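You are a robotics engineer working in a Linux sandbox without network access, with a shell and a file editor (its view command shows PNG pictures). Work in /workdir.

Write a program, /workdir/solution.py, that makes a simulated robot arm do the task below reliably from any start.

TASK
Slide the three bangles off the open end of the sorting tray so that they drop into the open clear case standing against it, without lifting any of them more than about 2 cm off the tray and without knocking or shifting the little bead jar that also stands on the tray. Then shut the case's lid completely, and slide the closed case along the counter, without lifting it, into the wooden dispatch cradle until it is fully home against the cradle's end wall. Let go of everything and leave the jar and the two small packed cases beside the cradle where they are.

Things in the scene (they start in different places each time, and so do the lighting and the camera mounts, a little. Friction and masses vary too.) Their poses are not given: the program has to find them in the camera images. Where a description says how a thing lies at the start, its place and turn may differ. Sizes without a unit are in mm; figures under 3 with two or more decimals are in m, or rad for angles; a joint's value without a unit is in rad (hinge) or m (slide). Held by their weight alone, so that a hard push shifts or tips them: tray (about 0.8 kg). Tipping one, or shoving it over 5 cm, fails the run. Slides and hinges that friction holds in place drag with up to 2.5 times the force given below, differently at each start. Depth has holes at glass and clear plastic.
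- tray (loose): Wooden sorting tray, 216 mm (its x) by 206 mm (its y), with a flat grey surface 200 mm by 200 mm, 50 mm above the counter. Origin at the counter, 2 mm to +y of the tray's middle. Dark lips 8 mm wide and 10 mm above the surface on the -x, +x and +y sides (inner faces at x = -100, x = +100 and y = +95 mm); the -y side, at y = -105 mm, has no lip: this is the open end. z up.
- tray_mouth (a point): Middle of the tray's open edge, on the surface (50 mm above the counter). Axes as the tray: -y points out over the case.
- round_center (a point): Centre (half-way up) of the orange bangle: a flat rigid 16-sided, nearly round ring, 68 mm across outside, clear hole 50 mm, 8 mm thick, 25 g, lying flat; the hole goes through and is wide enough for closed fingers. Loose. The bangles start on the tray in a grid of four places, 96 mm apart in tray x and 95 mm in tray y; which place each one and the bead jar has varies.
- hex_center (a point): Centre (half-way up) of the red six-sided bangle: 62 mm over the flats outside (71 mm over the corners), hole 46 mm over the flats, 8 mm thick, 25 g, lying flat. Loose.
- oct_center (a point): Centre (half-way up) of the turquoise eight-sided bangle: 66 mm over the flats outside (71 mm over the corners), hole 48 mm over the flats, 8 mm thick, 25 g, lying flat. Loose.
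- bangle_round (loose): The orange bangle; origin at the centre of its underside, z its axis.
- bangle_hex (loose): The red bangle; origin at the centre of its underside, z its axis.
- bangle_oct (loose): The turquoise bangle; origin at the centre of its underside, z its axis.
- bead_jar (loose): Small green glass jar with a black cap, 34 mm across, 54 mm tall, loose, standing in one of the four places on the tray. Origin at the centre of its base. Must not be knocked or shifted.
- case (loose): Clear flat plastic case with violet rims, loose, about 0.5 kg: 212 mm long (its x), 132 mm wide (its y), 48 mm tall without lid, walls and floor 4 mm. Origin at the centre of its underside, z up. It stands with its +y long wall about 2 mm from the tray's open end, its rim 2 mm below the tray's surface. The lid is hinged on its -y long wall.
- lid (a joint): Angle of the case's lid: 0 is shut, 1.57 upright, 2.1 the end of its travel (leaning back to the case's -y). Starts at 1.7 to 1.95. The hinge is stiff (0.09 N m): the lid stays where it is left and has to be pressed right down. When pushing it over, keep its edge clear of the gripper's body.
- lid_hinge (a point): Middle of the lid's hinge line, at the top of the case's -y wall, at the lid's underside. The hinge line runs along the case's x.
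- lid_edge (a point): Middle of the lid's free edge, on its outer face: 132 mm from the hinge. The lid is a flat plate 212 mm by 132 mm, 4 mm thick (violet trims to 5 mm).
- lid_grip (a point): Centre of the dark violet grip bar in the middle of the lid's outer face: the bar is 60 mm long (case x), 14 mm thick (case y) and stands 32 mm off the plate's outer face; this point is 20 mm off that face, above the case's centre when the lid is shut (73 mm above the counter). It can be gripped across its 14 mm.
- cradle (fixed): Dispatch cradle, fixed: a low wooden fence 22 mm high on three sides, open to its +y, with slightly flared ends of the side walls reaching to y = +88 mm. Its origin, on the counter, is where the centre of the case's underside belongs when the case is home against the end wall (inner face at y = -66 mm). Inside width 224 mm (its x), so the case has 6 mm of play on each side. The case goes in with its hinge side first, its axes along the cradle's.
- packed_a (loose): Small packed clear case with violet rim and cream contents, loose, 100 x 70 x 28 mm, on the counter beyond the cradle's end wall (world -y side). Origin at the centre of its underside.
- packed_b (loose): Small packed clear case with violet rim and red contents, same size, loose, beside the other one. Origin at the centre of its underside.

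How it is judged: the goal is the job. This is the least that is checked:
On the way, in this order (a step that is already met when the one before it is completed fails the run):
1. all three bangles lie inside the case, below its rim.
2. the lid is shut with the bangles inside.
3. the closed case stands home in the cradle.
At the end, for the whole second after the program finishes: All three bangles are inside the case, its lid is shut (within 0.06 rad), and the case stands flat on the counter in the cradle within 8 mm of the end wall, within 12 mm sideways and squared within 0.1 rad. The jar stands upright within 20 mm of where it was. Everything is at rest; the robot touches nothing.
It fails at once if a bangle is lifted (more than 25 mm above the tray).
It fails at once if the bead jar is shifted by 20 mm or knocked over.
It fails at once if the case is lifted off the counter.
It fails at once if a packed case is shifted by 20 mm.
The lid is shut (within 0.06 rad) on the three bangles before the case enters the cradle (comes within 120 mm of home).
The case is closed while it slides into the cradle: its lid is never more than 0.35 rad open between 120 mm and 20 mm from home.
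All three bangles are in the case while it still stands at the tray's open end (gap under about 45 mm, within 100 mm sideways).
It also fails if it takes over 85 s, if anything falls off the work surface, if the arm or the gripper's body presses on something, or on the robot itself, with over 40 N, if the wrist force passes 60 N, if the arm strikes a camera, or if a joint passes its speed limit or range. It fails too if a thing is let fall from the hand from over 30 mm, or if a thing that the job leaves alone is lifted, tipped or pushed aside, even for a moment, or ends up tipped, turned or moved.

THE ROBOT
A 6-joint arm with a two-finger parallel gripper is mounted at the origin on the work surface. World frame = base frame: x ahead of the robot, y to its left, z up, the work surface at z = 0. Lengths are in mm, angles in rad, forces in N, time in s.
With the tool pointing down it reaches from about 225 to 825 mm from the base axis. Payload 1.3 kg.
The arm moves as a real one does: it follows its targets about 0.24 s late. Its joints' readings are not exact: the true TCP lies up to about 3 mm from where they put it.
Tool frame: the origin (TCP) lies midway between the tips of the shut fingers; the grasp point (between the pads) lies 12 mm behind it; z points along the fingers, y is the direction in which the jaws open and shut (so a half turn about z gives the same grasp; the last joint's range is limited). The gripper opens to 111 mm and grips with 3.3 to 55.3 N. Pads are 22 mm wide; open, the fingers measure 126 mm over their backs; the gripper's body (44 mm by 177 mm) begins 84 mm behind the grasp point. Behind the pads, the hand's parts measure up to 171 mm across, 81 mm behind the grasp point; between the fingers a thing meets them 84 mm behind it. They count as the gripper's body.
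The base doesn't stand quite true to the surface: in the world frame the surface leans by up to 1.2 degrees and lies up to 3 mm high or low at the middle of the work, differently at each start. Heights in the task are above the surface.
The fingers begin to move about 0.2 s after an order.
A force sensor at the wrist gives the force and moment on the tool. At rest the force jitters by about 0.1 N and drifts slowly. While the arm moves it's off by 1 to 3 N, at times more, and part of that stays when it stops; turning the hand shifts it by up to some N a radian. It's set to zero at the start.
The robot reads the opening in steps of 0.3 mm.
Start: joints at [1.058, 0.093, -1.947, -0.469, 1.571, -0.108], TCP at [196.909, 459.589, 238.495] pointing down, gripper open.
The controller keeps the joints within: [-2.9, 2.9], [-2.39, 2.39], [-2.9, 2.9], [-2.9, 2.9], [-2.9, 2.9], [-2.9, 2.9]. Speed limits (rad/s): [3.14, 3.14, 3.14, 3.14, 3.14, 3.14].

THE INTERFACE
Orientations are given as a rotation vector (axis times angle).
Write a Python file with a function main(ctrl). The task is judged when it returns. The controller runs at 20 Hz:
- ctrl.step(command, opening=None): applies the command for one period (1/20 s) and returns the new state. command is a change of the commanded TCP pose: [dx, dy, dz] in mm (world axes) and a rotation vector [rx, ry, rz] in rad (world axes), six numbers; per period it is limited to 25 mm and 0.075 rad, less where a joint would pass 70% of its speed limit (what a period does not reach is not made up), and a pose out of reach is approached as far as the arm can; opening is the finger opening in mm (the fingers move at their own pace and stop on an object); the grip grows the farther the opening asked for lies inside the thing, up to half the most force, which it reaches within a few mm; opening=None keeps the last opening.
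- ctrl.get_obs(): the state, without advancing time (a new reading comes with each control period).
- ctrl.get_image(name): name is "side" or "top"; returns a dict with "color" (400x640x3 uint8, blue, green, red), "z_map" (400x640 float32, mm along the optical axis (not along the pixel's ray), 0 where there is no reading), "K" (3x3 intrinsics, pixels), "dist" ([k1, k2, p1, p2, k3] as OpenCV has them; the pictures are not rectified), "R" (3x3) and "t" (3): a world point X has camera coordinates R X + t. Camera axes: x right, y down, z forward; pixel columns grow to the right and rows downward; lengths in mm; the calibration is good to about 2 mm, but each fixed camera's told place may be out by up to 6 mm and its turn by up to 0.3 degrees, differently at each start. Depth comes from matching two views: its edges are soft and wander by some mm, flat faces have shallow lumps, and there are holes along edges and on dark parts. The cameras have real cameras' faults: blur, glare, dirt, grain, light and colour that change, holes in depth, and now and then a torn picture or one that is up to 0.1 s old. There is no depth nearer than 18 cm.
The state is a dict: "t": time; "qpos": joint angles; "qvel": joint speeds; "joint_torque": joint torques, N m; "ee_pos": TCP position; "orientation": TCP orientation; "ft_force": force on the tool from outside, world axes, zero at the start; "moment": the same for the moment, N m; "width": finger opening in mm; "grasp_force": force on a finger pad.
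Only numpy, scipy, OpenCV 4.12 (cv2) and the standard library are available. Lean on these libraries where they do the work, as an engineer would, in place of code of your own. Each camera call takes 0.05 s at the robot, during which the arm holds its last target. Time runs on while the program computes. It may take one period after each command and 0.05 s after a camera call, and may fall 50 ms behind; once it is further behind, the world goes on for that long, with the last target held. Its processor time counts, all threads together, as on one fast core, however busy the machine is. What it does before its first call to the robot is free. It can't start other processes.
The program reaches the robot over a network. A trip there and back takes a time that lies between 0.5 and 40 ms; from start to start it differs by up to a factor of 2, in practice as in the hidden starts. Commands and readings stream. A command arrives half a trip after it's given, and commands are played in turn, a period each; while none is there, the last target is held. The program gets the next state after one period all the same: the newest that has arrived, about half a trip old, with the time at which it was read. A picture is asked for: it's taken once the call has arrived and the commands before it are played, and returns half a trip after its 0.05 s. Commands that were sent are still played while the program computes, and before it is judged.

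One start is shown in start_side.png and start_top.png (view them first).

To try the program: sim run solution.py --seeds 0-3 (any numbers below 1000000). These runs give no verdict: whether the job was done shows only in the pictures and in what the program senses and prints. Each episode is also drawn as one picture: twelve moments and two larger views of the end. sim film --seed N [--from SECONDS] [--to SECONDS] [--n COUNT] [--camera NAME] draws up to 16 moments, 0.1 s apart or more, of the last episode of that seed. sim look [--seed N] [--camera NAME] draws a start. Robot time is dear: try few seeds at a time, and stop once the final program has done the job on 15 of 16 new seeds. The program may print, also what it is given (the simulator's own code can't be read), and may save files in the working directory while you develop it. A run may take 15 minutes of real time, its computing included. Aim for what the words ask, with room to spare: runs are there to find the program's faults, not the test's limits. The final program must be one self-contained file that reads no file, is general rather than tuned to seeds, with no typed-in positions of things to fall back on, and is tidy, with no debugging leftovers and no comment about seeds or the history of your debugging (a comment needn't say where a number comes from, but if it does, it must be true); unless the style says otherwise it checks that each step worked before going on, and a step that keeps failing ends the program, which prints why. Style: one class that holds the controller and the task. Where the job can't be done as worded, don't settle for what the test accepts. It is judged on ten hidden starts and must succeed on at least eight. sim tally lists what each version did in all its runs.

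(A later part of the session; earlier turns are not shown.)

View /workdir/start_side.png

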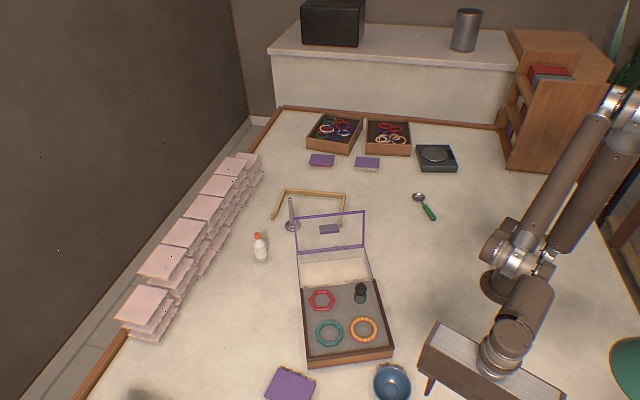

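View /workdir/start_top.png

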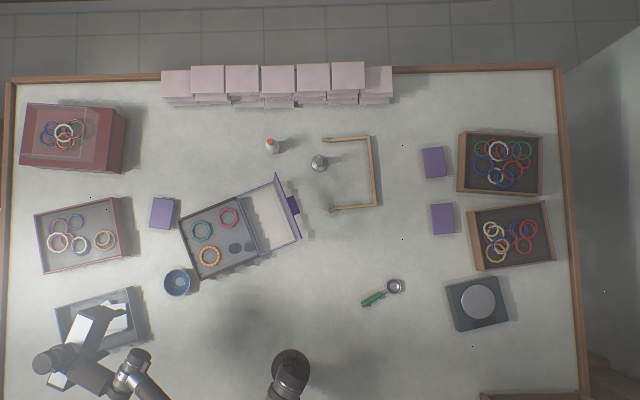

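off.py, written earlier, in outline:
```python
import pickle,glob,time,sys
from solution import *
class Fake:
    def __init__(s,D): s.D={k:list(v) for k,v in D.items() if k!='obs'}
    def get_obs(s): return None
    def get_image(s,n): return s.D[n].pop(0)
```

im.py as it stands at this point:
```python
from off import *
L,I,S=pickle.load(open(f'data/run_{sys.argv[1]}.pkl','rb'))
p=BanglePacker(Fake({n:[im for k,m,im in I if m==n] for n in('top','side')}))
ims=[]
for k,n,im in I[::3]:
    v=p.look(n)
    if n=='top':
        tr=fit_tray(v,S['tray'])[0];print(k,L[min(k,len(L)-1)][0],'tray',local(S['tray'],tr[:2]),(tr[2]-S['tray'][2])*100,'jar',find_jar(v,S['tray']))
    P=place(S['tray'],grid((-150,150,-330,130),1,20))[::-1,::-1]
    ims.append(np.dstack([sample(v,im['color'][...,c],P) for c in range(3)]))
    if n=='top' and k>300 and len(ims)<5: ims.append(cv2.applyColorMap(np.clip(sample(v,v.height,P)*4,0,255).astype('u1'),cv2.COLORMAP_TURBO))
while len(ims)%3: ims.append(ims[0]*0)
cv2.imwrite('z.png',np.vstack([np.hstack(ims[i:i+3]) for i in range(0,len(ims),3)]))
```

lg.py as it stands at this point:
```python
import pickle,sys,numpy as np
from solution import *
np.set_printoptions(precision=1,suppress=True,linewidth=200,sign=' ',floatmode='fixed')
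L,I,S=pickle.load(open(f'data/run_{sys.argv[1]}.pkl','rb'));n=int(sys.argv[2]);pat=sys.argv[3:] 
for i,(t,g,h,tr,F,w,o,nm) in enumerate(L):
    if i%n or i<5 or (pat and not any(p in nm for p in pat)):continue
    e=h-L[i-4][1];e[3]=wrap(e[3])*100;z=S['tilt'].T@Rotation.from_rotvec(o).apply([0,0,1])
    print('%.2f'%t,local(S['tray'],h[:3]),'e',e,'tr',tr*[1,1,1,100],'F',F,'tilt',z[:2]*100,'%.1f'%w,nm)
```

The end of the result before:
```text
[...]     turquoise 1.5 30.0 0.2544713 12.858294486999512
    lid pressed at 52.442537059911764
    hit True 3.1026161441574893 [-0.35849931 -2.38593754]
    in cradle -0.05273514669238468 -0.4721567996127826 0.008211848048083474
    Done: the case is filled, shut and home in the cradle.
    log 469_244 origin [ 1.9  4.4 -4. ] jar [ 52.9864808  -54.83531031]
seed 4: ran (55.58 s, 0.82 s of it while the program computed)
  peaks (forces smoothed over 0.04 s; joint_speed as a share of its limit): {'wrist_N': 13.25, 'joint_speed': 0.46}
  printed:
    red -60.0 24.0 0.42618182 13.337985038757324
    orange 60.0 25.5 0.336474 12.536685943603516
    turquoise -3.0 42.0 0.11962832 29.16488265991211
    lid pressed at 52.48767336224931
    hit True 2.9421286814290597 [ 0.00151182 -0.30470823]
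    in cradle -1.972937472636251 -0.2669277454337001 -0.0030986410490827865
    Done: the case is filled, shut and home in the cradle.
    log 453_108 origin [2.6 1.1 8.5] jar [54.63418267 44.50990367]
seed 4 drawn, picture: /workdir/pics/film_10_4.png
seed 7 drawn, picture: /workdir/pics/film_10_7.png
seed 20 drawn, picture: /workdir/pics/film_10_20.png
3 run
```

```bash
cd /workdir; sim tally | tail -2; cat > im.py <<'E'
from off import *
rows=[]
for nm in sys.argv[1:]:
  L,I,S=pickle.load(open(f'data/run_{nm}.pkl','rb'))
  p=BanglePacker(Fake({n:[im for k,m,im in I if m==n] for n in('top','side')}))
  ims=[]
  for k,n,im in I[::3]:
    v=p.look(n)
    if n!='top' or 0<k<150:continue
    P=place(S['tray'],grid((-130,130,-260,-30),1,20))[::-1,::-1]
    a=np.dstack([sample(v,im['color'][...,c],P) for c in range(3)])
    ims.append(np.vstack([a,cv2.applyColorMap(np.clip(sample(v,v.height,P)*4,0,255).astype('u1'),cv2.COLORMAP_TURBO)]))
  rows.append(np.hstack((ims+[ims[0]*0]*8)[:8]))
cv2.imwrite('z.png',np.vstack(rows))
E
python3 im.py 572_6 469_244 453_108; python3 lg.py 572_6 4 slide calibrate/press| cut -c1-150;  python3 lg.py 453_108 4 slide | cut -c1-150
```

View /workdir/z.png

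```text
version 4, dev.py: 3 runs, on seeds 4,7,20; peak wrist force 15 N, highest fall 8 mm, largest shift of a thing to be left alone 1 mm
The program as it stands hasn't run.
6.22 [ 0.8 -0.7 57.7] e [ 0.3 -1.0  0.7 -0.1] tr [ 0.0  0.0  0.0  0.0] F [ 0.3  0.1  0.3] tilt [ 0.1 -0.0] 0.3 calibrate/press_down/hold
6.42 [ 0.2 -0.1 57.2] e [ 0.1 -0.2  0.2  0.1] tr [ 0.0  0.0  0.0  0.0] F [ 0.4  0.2  0.0] tilt [ 0.0 -0.0] 0.3 calibrate/press_down/move
6.62 [  0.0   0.1  56.7] e [ 0.1  0.1  0.0  0.1] tr [ 0.0  0.0  0.0  0.0] F [ 0.3  0.2  0.2] tilt [ 0.0 -0.0] 0.3 calibrate/press_down/move
6.83 [-0.0  0.1 55.4] e [ 0.0  0.1  0.2  0.1] tr [ 0.0  0.0  0.0  0.0] F [ 0.1  0.3  0.1] tilt [-0.0 -0.0] 0.3 calibrate/press_down/move
7.03 [-0.1  0.1 54.1] e [ 0.0  0.1  0.2  0.0] tr [ 0.0  0.0  0.0  0.0] F [-0.1 -0.1  0.4] tilt [ 0.0  0.0] 0.3 calibrate/press_down/move
7.22 [-0.1  0.1 52.7] e [-0.0  0.1  0.2  0.0] tr [ 0.0  0.0  0.0  0.0] F [ 0.2  0.0 -0.0] tilt [-0.0 -0.0] 0.3 calibrate/press_down/move
7.42 [  0.5   0.5  52.5] e [ 0.7  0.1  1.4  0.0] tr [ 0.0  0.0  0.0  0.0] F [-1.3  0.1  2.3] tilt [ 0.3 -0.0] 0.3 calibrate/press_down
7.62 [  0.6   0.5  52.5] e [ 0.8  0.1 -2.0  0.0] tr [ 0.0  0.0  0.0  0.0] F [-2.8 -0.0  5.5] tilt [ 0.3 -0.0] 0.3 calibrate/press_down/hold
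48.23 [   0.1   39.8  130.0] e [-0.0 -0.2 -0.0 -0.1] tr [ 0.0  0.0 -0.0  0.0] F [ 1.0 -0.9  0.1] tilt [-0.0 -0.1] 0.3 dispatch/slide/move
48.42 [ -3.1  35.2 127.0] e [ 0.5  6.2 -2.8  1.1] tr [ 0.0  0.0 -0.0  0.0] F [ 0.7 -1.0 -0.6] tilt [-0.5  0.4] 24.0 dispatch/slide/move
48.62 [ -0.8  -1.0 127.2] e [ 3.5  6.1 -1.6  0.5] tr [ 0.0  0.0 -0.0  0.0] F [ 1.4 -0.6  0.3] tilt [-0.3  0.3] 44.3 dispatch/slide/move
48.83 [  2.2 -51.2 126.6] e [ 5.2  2.4 -1.2 -0.3] tr [ 0.0  0.0 -0.0  0.0] F [ 1.0 -0.8  0.0] tilt [-0.4 -0.6] 44.9 dispatch/slide/move
49.02 [  1.6 -98.4 125.8] e [ 5.5  3.3 -0.8 -0.3] tr [ 0.0  0.0 -0.0  0.0] F [ 1.0 -1.3  0.2] tilt [-0.3 -0.3] 44.9 dispatch/slide/move
49.23 [   2.0 -143.5  121.1] e [ 6.2  2.9 -1.6 -0.5] tr [ 0.0  0.0 -0.0  0.0] F [ 1.1 -0.4  0.5] tilt [-0.3 -1.0] 44.9 dispatch/slide/move
49.42 [   2.5 -167.9  102.9] e [ 5.3  0.4  7.0 -0.5] tr [ 0.0  0.0 -0.0  0.0] F [ 1.0 -1.0  0.2] tilt [ 0.5 -1.4] 44.9 dispatch/slide/move
49.62 [   1.5 -174.4   76.9] e [ 1.6 -3.6 10.7 -0.4] tr [ 0.0  0.0 -0.0  0.0] F [ 1.5 -0.9 -0.4] tilt [ 0.2 -1.3] 44.9 dispatch/slide/move
49.83 [   0.1 -173.8   65.7] e [ 0.8 -2.4  4.7 -0.2] tr [ 0.0  0.0 -0.0  0.0] F [ 1.2 -0.6  0.1] tilt [ 0.3 -0.6] 44.9 dispatch/slide/move
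50.02 [  -0.9 -173.4   62.3] e [ 0.2 -1.4  1.3 -0.2] tr [ 0.0  0.0 -0.0  0.0] F [ 1.1 -0.8 -0.3] tilt [ 0.1 -0.3] 44.9 dispatch/slide/move
50.23 [  -1.3 -173.2   61.4] e [-0.1 -1.1  0.4 -0.2] tr [ 0.0  0.0 -0.0  0.0] F [ 1.3 -0.9 -0.2] tilt [ 0.0 -0.1] 44.9 dispatch/slide/move
50.42 [  -1.5 -173.1   61.1] e [-0.2 -0.9  0.1 -0.2] tr [ 0.0  0.0 -0.0  0.0] F [ 1.3 -0.7 -0.2] tilt [-0.0 -0.0] 44.9 dispatch/slide/hold
50.62 [  -1.5 -173.1   61.0] e [-0.2 -0.8  0.0 -0.2] tr [ 0.0  0.0 -0.0  0.0] F [ 1.0 -0.7 -0.3] tilt [-0.0 -0.0] 44.9 dispatch/slide/hold
50.83 [  -1.7 -172.6   61.0] e [-0.1 -0.3  0.0 -0.1] tr [ 0.0  0.0 -0.0  0.0] F [ 1.1 -0.7 -0.2] tilt [-0.0 -0.0] 29.0 dispatch/slide/hold
51.02 [  -2.0 -170.8   61.1] e [ 0.6  1.4  0.1  0.3] tr [ 0.0  0.0 -0.0  0.0] F [ 1.4 -1.0  0.2] tilt [ 0.2  0.5] 13.7 dispatch/slide/hold
51.23 [  -2.0 -170.8   61.1] e [ 0.7  1.3  0.1  0.3] tr [-0.2 -0.3 -0.0 -0.1] F [ 1.1 -0.7  0.4] tilt [ 0.3  0.5] 13.7 dispatch/slide/shove
51.42 [  -1.9 -170.8   61.0] e [ 0.7  1.3  1.0  0.3] tr [-0.4 -0.7 -0.0 -0.2] F [-2.1 -0.0  6.3] tilt [ 0.3  0.3] 13.7 dispatch/slide/shove
51.62 [  -1.7 -170.8   61.0] e [ 0.9  1.2  1.2  0.3] tr [-0.6 -1.2 -0.0 -0.3] F [-1.9  0.4  6.3] tilt [ 0.4  0.2] 13.7 dispatch/slide/shove
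51.83 [  -1.7 -170.8   61.0] e [ 0.9  1.2  0.8  0.3] tr [-0.9 -1.6 -0.0 -0.4] F [-1.8  0.3  6.5] tilt [ 0.4  0.2] 13.7 dispatch/slide/shove
52.02 [  -1.7 -170.7   61.0] e [ 1.3  3.7  0.2  0.6] tr [-1.2 -1.9 -0.0 -0.5] F [-2.0  0.4  6.3] tilt [ 0.4  0.2] 13.7 dispatch/slide/shove
52.23 [  -0.2 -174.7   61.0] e [ 3.8  8.6 -0.2  1.1] tr [-1.7 -3.4 -0.0 -0.7] F [ 2.1  2.2  6.4] tilt [ 0.8  0.9] 14.0 dispatch/slide/shove
52.42 [   0.5 -185.7   61.0] e [ 4.9  6.3 -0.6  0.5] tr [-2.7 -4.0 -0.0 -1.1] F [ 3.1  1.6  7.3] tilt [ 0.8  0.9] 14.0 dispatch/slide/shove
52.62 [  -1.7 -196.7   61.0] e [ 3.8  4.9 -1.4 -0.2] tr [-3.6 -4.0 -0.0 -1.4] F [ 3.0  1.1  6.1] tilt [ 0.6  0.8] 14.0 dispatch/slide/shove
52.83 [  -3.7 -206.6   61.0] e [ 2.3  4.7 -2.0 -0.8] tr [-4.0 -4.0 -0.0 -1.5] F [ 2.1  1.4  5.3] tilt [ 0.4  0.9] 14.0 dispatch/slide/shove
53.02 [  -3.2 -215.6   61.0] e [ 1.1  5.0 -2.4 -1.2] tr [-4.0 -4.0 -0.0 -1.6] F [ 1.8  1.5  5.3] tilt [ 0.3  0.9] 14.0 dispatch/slide/shove
53.23 [  -1.5 -223.7   60.9] e [-0.5  5.5 -2.8 -1.4] tr [-4.0 -4.0 -0.0 -1.6] F [ 1.4  2.0  5.1] tilt [ 0.3  0.9] 13.7 dispatch/slide/shove
53.42 [   0.3 -231.2   60.9] e [-2.3  6.0 -3.1 -1.6] tr [-3.5 -4.0 -0.0 -1.6] F [ 1.4  1.6  4.3] tilt [ 0.1  0.9] 13.7 dispatch/slide/shove
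53.62 [   2.8 -238.6   61.0] e [-3.6  6.1 -3.3 -1.7] tr [-2.5 -4.0 -0.0 -1.6] F [ 1.0  0.8  0.3] tilt [-0.2  0.9] 13.7 dispatch/slide/shove
53.83 [   6.6 -245.4   61.1] e [-3.2  6.3 -2.9 -1.7] tr [-1.3 -4.0 -0.0 -1.5] F [ 1.2  1.0 -0.9] tilt [-0.2  1.0] 13.7 dispatch/slide/shove
54.02 [  11.4 -251.9   61.0] e [-1.2  6.5 -2.1 -1.6] tr [-0.4 -4.0 -0.0 -1.4] F [ 1.0  0.9  0.7] tilt [ 0.0  1.0] 13.7 dispatch/slide/shove
54.23 [  16.0 -259.5   60.9] e [ 0.9  6.1 -1.4 -1.4] tr [-0.1 -4.0 -0.0 -1.3] F [ 1.5  2.0  1.9] tilt [ 0.2  1.0] 13.7 dispatch/slide/shove
54.42 [  21.6 -272.8   60.7] e [ 0.4  1.4 -1.2 -1.4] tr [-0.2 -4.0 -0.0 -1.0] F [ 1.0  1.1 -0.2] tilt [-0.0  0.6] 13.7 dispatch/slide/shove
54.62 [  26.9 -284.2   60.6] e [-0.4 -1.2 -0.8 -1.2] tr [-0.1 -3.3 -0.0 -0.6] F [ 1.0  1.0 -0.8] tilt [-0.1  0.3] 13.7 dispatch/slide/shove
54.83 [  32.0 -293.0   60.5] e [ 0.0 -1.5 -0.1 -0.8] tr [ 0.1 -2.0 -0.0 -0.3] F [ 0.8  1.5  0.6] tilt [ 0.1  0.2] 13.7 dispatch/slide/shove
55.02 [  36.8 -300.5   60.4] e [ 0.8 -0.5  0.7 -0.3] tr [ 0.1 -0.9 -0.0 -0.1] F [ 1.1  1.8  2.8] tilt [ 0.2  0.0] 13.7 dispatch/slide/shove
55.23 [  41.2 -308.3   60.3] e [ 1.2  0.4  1.0 -0.1] tr [-0.2 -0.0 -0.0 -0.0] F [ 1.2  2.0  4.1] tilt [ 0.3 -0.1] 13.7 dispatch/slide/shove
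55.42 [  45.4 -316.4   60.3] e [ 1.1  1.3  1.0  0.0] tr [-0.5  0.5 -0.0 -0.0] F [ 1.2  1.9  4.9] tilt [ 0.3 -0.1] 13.7 dispatch/slide/shove
55.62 [  49.3 -324.9   60.2] e [ 0.7  1.9  0.8  0.1] tr [-0.7  0.8 -0.0 -0.0] F [ 1.5  2.1  5.2] tilt [ 0.3 -0.1] 13.7 dispatch/slide/shove
55.83 [  53.3 -333.5   60.2] e [ 0.2  2.3  0.5  0.0] tr [-0.8  1.0 -0.0 -0.0] F [ 1.1  2.0  4.3] tilt [ 0.2 -0.1] 13.7 dispatch/slide/shove
56.02 [  57.5 -342.4   60.1] e [-0.3  2.5  0.2 -0.0] tr [-0.7  1.0 -0.0 -0.0] F [ 1.2  2.1  4.3] tilt [ 0.1 -0.0] 13.7 dispatch/slide/shove
56.23 [  61.9 -351.2   60.0] e [-0.5  2.6 -0.0 -0.0] tr [-0.5  1.0 -0.0 -0.0] F [ 1.3  2.1  5.4] tilt [ 0.0  0.0] 13.7 dispatch/slide/shove
56.42 [  65.7 -358.8   60.0] e [-0.6  3.1 -0.2 -0.1] tr [-0.4  0.7 -0.0 -0.0] F [ 0.8  1.7  4.2] tilt [-0.1  0.0] 13.7 dispatch/slide/shove
56.62 [  67.6 -362.3   60.0] e [-0.7  1.5 -0.4 -0.0] tr [-0.3  0.5 -0.0 -0.0] F [ 1.1  2.3  3.4] tilt [-0.1  0.0] 13.7 dispatch/slide/shove
56.83 [  69.2 -365.1   60.0] e [-0.6  1.2 -0.4 -0.0] tr [-0.2  0.4 -0.0 -0.0] F [ 1.1  1.8  2.9] tilt [-0.1  0.0] 13.7 dispatch/slide/shove
57.02 [  70.7 -367.6   59.9] e [-0.5  1.2 -0.4  0.2] tr [-0.1  0.3 -0.0 -0.0] F [ 0.6  3.0  3.8] tilt [-0.1  0.1] 13.7 dispatch/slide/shove
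57.23 [  71.1 -368.0   59.9] e [-0.2  3.5 -0.3  0.7] tr [-0.1  0.2 -0.0 -0.0] F [-3.3  8.8  9.6] tilt [-0.1  0.4] 13.7 dispatch/slide
57.42 [  71.1 -368.0   59.8] e [-0.1  0.2  0.0 -0.0] tr [-0.1  0.1 -0.0 -0.0] F [-4.0  9.5 10.2] tilt [-0.1  0.4] 13.7 dispatch/slide/hold
57.62 [  71.1 -368.0   59.9] e [-0.1  0.2  0.0 -0.0] tr [-0.1  0.1 -0.0 -0.0] F [-4.0  9.6 10.6] tilt [-0.1  0.4] 13.7 dispatch/slide/hold
57.83 [  71.1 -368.0   59.8] e [-0.1  0.2  0.0 -0.0] tr [-0.0  0.1 -0.0 -0.0] F [-3.7  9.6 10.4] tilt [-0.1  0.4] 13.7 dispatch/slide/hold
58.02 [  71.2 -376.6   59.9] e [-4.7 -7.1  0.1 -0.9] tr [-0.0  0.1 -0.0 -0.0] F [ 1.2 -0.6 -0.5] tilt [-0.9 -0.8] 37.4 dispatch/slide/hold
58.23 [  71.6 -374.1   60.0] e [-2.9 -5.3  0.2 -0.6] tr [-0.0  0.0 -0.0 -0.0] F [ 0.9 -0.3 -0.3] tilt [-0.5 -0.6] 44.9 dispatch/slide/rise/move
58.42 [  71.0 -370.9   59.9] e [-1.7 -2.3 -1.5 -0.3] tr [-0.0  0.0 -0.0 -0.0] F [ 1.6 -0.4  0.2] tilt [-0.6 -0.1] 44.9 dispatch/slide/rise/move
58.62 [  67.3 -367.6   76.4] e [-3.1  2.5 -6.8 -0.0] tr [-0.0  0.0 -0.0 -0.0] F [ 0.5 -0.1 -0.8] tilt [-0.9  0.8] 44.9 dispatch/slide/rise/move
38.78 [ -0.1  40.0 130.0] e [-0.1 -0.1 -0.0 -0.2] tr [ 0.0  0.0  0.0  0.0] F [ 0.3  0.7 -0.2] tilt [-0.0 -0.0] 0.3 dispatch/slide/move
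38.98 [ -0.0  40.2 130.0] e [-0.3  1.9  0.0  0.5] tr [ 0.0  0.0  0.0  0.0] F [-0.3  0.8 -0.0] tilt [-0.1  0.5] 9.0 dispatch/slide/move
39.18 [   2.3   17.7  128.7] e [ 1.7  3.8 -0.6  0.4] tr [ 0.0  0.0  0.0  0.0] F [-0.5  1.2  0.1] tilt [-0.3  0.4] 39.6 dispatch/slide/move
39.38 [  2.9 -23.9 126.6] e [ 1.4  8.6 -1.7  0.2] tr [ 0.0  0.0  0.0  0.0] F [-0.4  0.0  0.7] tilt [-0.5  0.4] 44.9 dispatch/slide/move
39.58 [  3.1 -71.0 126.5] e [ 1.3  9.6 -0.6  0.1] tr [ 0.0  0.0  0.0  0.0] F [ 0.6  0.8 -0.8] tilt [-0.3  0.4] 44.9 dispatch/slide/move
39.78 [   0.1 -118.4  124.6] e [-2.0  9.8 -1.4  0.1] tr [ 0.0  0.0  0.0  0.0] F [-0.3  1.4 -0.8] tilt [-0.4  0.0] 44.9 dispatch/slide/move
39.98 [  -0.1 -161.6  113.0] e [-1.4  2.3  0.3 -1.0] tr [ 0.0  0.0  0.0  0.0] F [-0.1 -1.2  0.2] tilt [-0.2 -1.1] 44.9 dispatch/slide/move
40.18 [   2.5 -175.3   86.7] e [ 1.8 -2.3  8.5 -0.8] tr [ 0.0  0.0  0.0  0.0] F [-0.2  0.6 -0.7] tilt [ 0.2 -0.8] 44.9 dispatch/slide/move
40.38 [   2.0 -177.4   68.3] e [ 1.6 -4.5  7.3 -0.7] tr [ 0.0  0.0  0.0  0.0] F [ 0.1  0.7  0.1] tilt [ 0.2 -0.7] 44.9 dispatch/slide/move
40.58 [   1.3 -175.9   62.9] e [ 0.6 -3.0  1.9 -0.5] tr [ 0.0  0.0  0.0  0.0] F [-0.0  0.3 -0.0] tilt [ 0.1 -0.2] 44.9 dispatch/slide/move
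40.78 [   0.9 -174.9   61.5] e [ 0.1 -2.2  0.5 -0.3] tr [ 0.0  0.0  0.0  0.0] F [ 0.0  0.3  0.2] tilt [ 0.0 -0.2] 44.9 dispatch/slide/move
40.98 [   1.0 -173.4   61.2] e [ 0.0 -0.7  0.2 -0.1] tr [ 0.0  0.0  0.0  0.0] F [ 0.1  0.7  0.4] tilt [ 0.0 -0.1] 44.9 dispatch/slide/move
41.18 [   1.1 -172.8   61.0] e [ 0.0 -0.1  0.0  0.0] tr [ 0.0  0.0  0.0  0.0] F [ 0.1  0.4  0.1] tilt [-0.0 -0.0] 44.9 dispatch/slide/hold
41.38 [   1.1 -172.7   61.0] e [ 0.0  0.1  0.0  0.0] tr [ 0.0  0.0  0.0  0.0] F [ 0.0  0.6 -0.1] tilt [-0.0 -0.0] 42.4 dispatch/slide/hold
41.58 [   0.9 -173.5   61.1] e [-0.1 -0.7  0.1  0.5] tr [ 0.0  0.0  0.0  0.0] F [-0.1 -2.4 -0.9] tilt [-0.1 -0.4] 13.7 dispatch/slide/hold
41.78 [   0.9 -173.4   61.1] e [-0.1 -0.6  0.1  0.7] tr [ 0.0  0.0  0.0 -0.1] F [ 0.2 -0.3  0.1] tilt [-0.0 -0.2] 13.7 dispatch/slide/shove
41.98 [   1.1 -173.4   61.0] e [ 0.1 -0.6  0.7  0.7] tr [ 0.0  0.2  0.0 -0.3] F [-2.3  0.1  3.4] tilt [ 0.1 -0.3] 13.7 dispatch/slide/shove
42.18 [   1.7 -173.3   60.9] e [ 0.7 -0.5  1.3  0.6] tr [-0.1  0.4  0.0 -0.5] F [-2.8  0.3  5.8] tilt [ 0.3 -0.2] 13.7 dispatch/slide/shove
42.38 [   1.8 -173.4   61.0] e [ 0.8 -0.5  1.2  0.5] tr [-0.3  0.5  0.0 -0.7] F [-2.3  0.4  5.7] tilt [ 0.3 -0.2] 13.7 dispatch/slide/shove
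42.58 [   1.8 -173.3   61.0] e [ 0.8 -0.4  0.8  0.4] tr [-0.6  0.7  0.0 -0.8] F [-2.2 -0.1  5.4] tilt [ 0.3 -0.2] 13.7 dispatch/slide/shove
42.78 [   3.8 -173.9   60.9] e [-1.7  5.1  0.4  0.4] tr [-0.8  0.6  0.0 -1.0] F [-3.5  1.2  8.7] tilt [ 0.3 -0.1] 13.7 dispatch/slide/shove
42.98 [  10.0 -176.3   61.0] e [-2.3 10.4 -0.3  0.6] tr [-0.7 -1.1  0.0 -1.1] F [-2.9  2.4  6.2] tilt [ 0.2  0.1] 13.7 dispatch/slide/shove
43.18 [  17.2 -183.0   61.0] e [-3.1  9.2 -1.2 -0.4] tr [-0.5 -4.0  0.0 -1.1] F [-2.7  1.9  4.8] tilt [ 0.0  0.2] 13.7 dispatch/slide/shove
43.38 [  26.1 -190.5   61.1] e [-3.0  4.4 -1.4 -0.4] tr [-0.2 -4.0  0.0 -1.0] F [-1.8  1.7  3.4] tilt [-0.2  0.3] 13.7 dispatch/slide/shove
43.58 [  35.3 -197.6   61.2] e [-2.9 -1.4 -1.3 -0.8] tr [-0.1 -4.0  0.0 -0.8] F [-1.4  0.9  1.6] tilt [-0.3  0.2] 13.7 dispatch/slide/shove
43.78 [  45.0 -201.9   61.2] e [-2.7 -4.3 -1.0 -1.0] tr [ 0.0 -3.2  0.0 -0.5] F [-0.8  1.2  0.2] tilt [-0.2  0.1] 13.7 dispatch/slide/shove
43.98 [  54.6 -205.4   61.1] e [-2.6 -6.6 -0.5 -1.2] tr [ 0.1 -1.5  0.0 -0.1] F [-1.5  0.9  0.6] tilt [-0.1  0.1] 13.7 dispatch/slide/shove
44.18 [  64.4 -207.7   61.0] e [-2.4 -7.6  0.2 -0.4] tr [ 0.1  0.8  0.0  0.3] F [-1.8 -0.8  1.3] tilt [-0.0 -0.2] 13.7 dispatch/slide/shove
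44.38 [  75.6 -204.1   60.9] e [-1.5 -2.5  0.6  0.5] tr [-0.0  2.6  0.0  0.4] F [-2.5 -0.0  2.4] tilt [ 0.1 -0.3] 13.7 dispatch/slide/shove
44.58 [  86.4 -201.5   60.9] e [-1.0  1.4  1.2  1.1] tr [-0.4  2.9  0.0  0.3] F [-2.1  0.2  4.8] tilt [ 0.2 -0.2] 13.7 dispatch/slide/shove
44.78 [  96.2 -201.2   60.8] e [-1.1  3.0  1.3  0.9] tr [-0.9  2.2  0.0  0.1] F [-2.4  0.4  5.5] tilt [ 0.3 -0.1] 13.7 dispatch/slide/shove
44.98 [ 105.5 -202.5   60.8] e [-1.5  3.0  1.1  0.6] tr [-1.3  1.3  0.0 -0.1] F [-2.7  0.5  4.8] tilt [ 0.3 -0.1] 13.7 dispatch/slide/shove
45.18 [ 114.5 -204.7   60.8] e [-2.0  2.6  0.8  0.6] tr [-1.5  0.4  0.0 -0.2] F [-2.3  1.1  4.9] tilt [ 0.2 -0.0] 13.7 dispatch/slide/shove
45.38 [ 123.0 -207.8   60.8] e [-2.1  2.7  0.7  0.9] tr [-1.6 -0.3  0.0 -0.1] F [-2.1  1.0  5.1] tilt [ 0.2  0.0] 13.7 dispatch/slide/shove
45.58 [ 131.3 -210.8   60.8] e [-2.1  4.0  0.4  1.3] tr [-1.6 -1.1  0.0 -0.1] F [-2.2  1.3  4.7] tilt [ 0.1  0.0] 13.7 dispatch/slide/shove
45.78 [ 139.6 -213.9   60.7] e [-1.9  6.7  0.1  1.6] tr [-1.6 -2.3  0.0 -0.4] F [-2.5  1.4  5.3] tilt [ 0.1  0.1] 13.7 dispatch/slide/shove
45.98 [ 146.0 -223.7   60.9] e [-1.9  4.1  0.1 -0.6] tr [-1.7 -3.8  0.0 -0.5] F [-1.4  3.3  4.5] tilt [ 0.1  0.4] 13.7 dispatch/slide/shove
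46.18 [ 150.4 -235.8   61.0] e [-2.4  0.0 -0.1 -0.9] tr [-1.6 -3.9  0.0 -0.4] F [-1.3  2.7  4.4] tilt [ 0.1  0.5] 13.7 dispatch/slide/shove
46.38 [ 153.3 -246.0   61.0] e [-2.2 -1.2 -0.1 -1.1] tr [-1.2 -3.0  0.0 -0.3] F [-1.1  2.9  4.2] tilt [ 0.2  0.7] 13.7 dispatch/slide/shove
46.58 [ 154.3 -255.1   61.1] e [-1.3 -0.5 -0.1 -0.8] tr [-0.7 -2.0  0.0 -0.1] F [-0.4  3.3  3.9] tilt [ 0.1  0.5] 13.7 dispatch/slide/shove
46.78 [ 153.9 -264.3   61.1] e [-0.6  0.3 -0.1 -0.3] tr [-0.4 -1.1  0.0  0.0] F [-0.1  3.4  3.6] tilt [ 0.1  0.4] 13.7 dispatch/slide/shove
46.98 [ 152.9 -273.7   61.0] e [-0.4  0.8 -0.1 -0.0] tr [-0.3 -0.5  0.0  0.1] F [ 0.2  2.7  3.3] tilt [ 0.0  0.2] 13.7 dispatch/slide/shove
47.18 [ 151.8 -283.2   60.9] e [-0.3  1.1 -0.1  0.0] tr [-0.1  0.0  0.0  0.1] F [ 0.1  2.9  3.2] tilt [ 0.0  0.1] 13.7 dispatch/slide/shove
47.38 [ 150.7 -292.7   60.9] e [-0.1  1.5  0.0  0.1] tr [-0.1  0.4  0.0  0.0] F [-0.1  3.1  3.5] tilt [ 0.0  0.0] 13.7 dispatch/slide/shove
47.58 [ 149.6 -302.1   60.9] e [ 0.0  1.9  0.1  0.1] tr [-0.0  0.6  0.0  0.0] F [-0.4  3.4  3.2] tilt [ 0.0 -0.0] 13.7 dispatch/slide/shove
47.78 [ 148.4 -311.7   60.8] e [ 0.1  2.2  0.2  0.0] tr [-0.1  0.8  0.0  0.0] F [ 0.3  3.1  3.6] tilt [ 0.0 -0.0] 13.7 dispatch/slide/shove
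47.98 [ 147.2 -321.4   60.8] e [ 0.1  2.3  0.3  0.0] tr [-0.1  0.9  0.0 -0.0] F [ 0.3  3.1  3.7] tilt [ 0.0 -0.0] 13.7 dispatch/slide/shove
48.18 [ 145.9 -331.2   60.8] e [ 0.1  2.4  0.3  0.0] tr [-0.1  0.9  0.0 -0.0] F [ 0.3  3.3  4.6] tilt [ 0.1 -0.0] 13.7 dispatch/slide/shove
48.38 [ 144.6 -341.0   60.8] e [ 0.1  2.5  0.2  0.0] tr [-0.2  0.9  0.0 -0.0] F [-0.2  3.3  4.2] tilt [ 0.1 -0.0] 13.7 dispatch/slide/shove
48.58 [ 143.2 -350.8   60.8] e [-0.0  2.5  0.2 -0.0] tr [-0.2  0.9  0.0 -0.0] F [ 0.2  3.3  4.1] tilt [ 0.0 -0.0] 13.7 dispatch/slide/shove
48.78 [ 141.9 -360.6   60.8] e [-0.1  2.5  0.1 -0.0] tr [-0.2  0.9  0.0 -0.0] F [ 0.5  3.0  4.4] tilt [ 0.0 -0.0] 13.7 dispatch/slide/shove
48.98 [ 140.5 -370.5   60.7] e [-0.1  2.5  0.0 -0.0] tr [-0.1  0.9  0.0 -0.0] F [ 0.7  3.0  4.8] tilt [ 0.0 -0.0] 13.7 dispatch/slide/shove
49.18 [ 139.2 -379.9   60.8] e [-0.3  2.8 -0.1 -0.1] tr [-0.1  0.8  0.0 -0.0] F [-0.0  3.0  4.2] tilt [-0.0 -0.0] 13.7 dispatch/slide/shove
49.38 [ 138.6 -384.4   60.7] e [-0.3  1.5 -0.2 -0.0] tr [-0.1  0.5  0.0 -0.0] F [ 0.2  3.4  4.3] tilt [-0.1  0.0] 13.7 dispatch/slide/shove
49.58 [ 138.3 -387.6   60.7] e [-0.2  1.3 -0.3  0.0] tr [-0.0  0.4  0.0 -0.0] F [ 0.3  3.2  3.4] tilt [-0.1 -0.0] 13.7 dispatch/slide/shove
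49.78 [ 137.8 -390.8   60.7] e [-0.2  1.0 -0.3  0.0] tr [-0.0  0.3  0.0 -0.0] F [ 0.3  3.3  3.2] tilt [-0.1 -0.0] 13.7 dispatch/slide/shove
49.98 [ 137.4 -393.9   60.7] e [-0.2  0.7 -0.2 -0.0] tr [-0.0  0.2  0.0 -0.0] F [ 0.1  2.9  3.7] tilt [-0.1 -0.0] 13.7 dispatch/slide/shove
50.18 [ 137.3 -395.4   60.7] e [-0.1  2.1 -0.2  0.7] tr [-0.0  0.1  0.0 -0.0] F [-2.3  5.7  5.9] tilt [-0.1  0.2] 13.7 dispatch/slide/shove
50.38 [ 137.4 -395.5   60.6] e [-0.0  5.0 -0.2  0.8] tr [-0.0  0.1  0.0 -0.0] F [-5.6  8.8  8.0] tilt [-0.2  0.5] 14.0 dispatch/slide/shove
50.58 [ 137.6 -395.6   60.7] e [ 0.2  7.8 -0.7  0.7] tr [-0.0  0.1  0.0 -0.0] F [-5.4  9.4  8.2] tilt [-0.2  0.6] 14.0 dispatch/slide/hold
50.78 [ 137.6 -395.6   60.7] e [ 0.2  0.0  0.0 -0.0] tr [-0.0  0.1  0.0 -0.0] F [-5.4  9.2  7.9] tilt [-0.2  0.6] 14.0 dispatch/slide/hold
50.98 [ 137.7 -395.6   60.7] e [ 0.2  0.0  0.1 -0.0] tr [-0.0  0.0  0.0 -0.0] F [-5.4  9.4  7.8] tilt [-0.2  0.6] 14.0 dispatch/slide/hold
51.18 [ 134.3 -402.3   60.1] e [-2.2 -7.1 -0.5 -0.9] tr [-0.0  0.0  0.0 -0.0] F [ 0.4  0.8 -0.1] tilt [-0.6 -0.7] 30.0 dispatch/slide/hold
51.38 [ 132.7 -404.1   59.5] e [-3.5 -9.1 -1.2 -1.3] tr [-0.0  0.0  0.0 -0.0] F [ 0.5  1.1  0.5] tilt [-0.5 -0.5] 44.6 dispatch/slide/rise/move
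51.58 [ 135.5 -398.6   59.1] e [-1.5 -3.2 -1.6 -0.5] tr [-0.0  0.0  0.0 -0.0] F [ 0.2  0.5 -0.1] tilt [-0.5 -0.3] 44.9 dispatch/slide/rise/move
51.78 [ 133.6 -393.7   67.7] e [-4.0  1.3 -8.3 -0.1] tr [-0.0  0.0  0.0 -0.0] F [-0.0  0.5 -0.6] tilt [-1.4  0.5] 44.9 dispatch/slide/rise/move
51.98 [ 136.2 -394.8  100.2] e [-1.3  0.6 -9.5 -0.0] tr [-0.0  0.0  0.0 -0.0] F [ 0.2  0.8  0.2] tilt [-0.5  0.1] 44.9 dispatch/slide/rise/move
```

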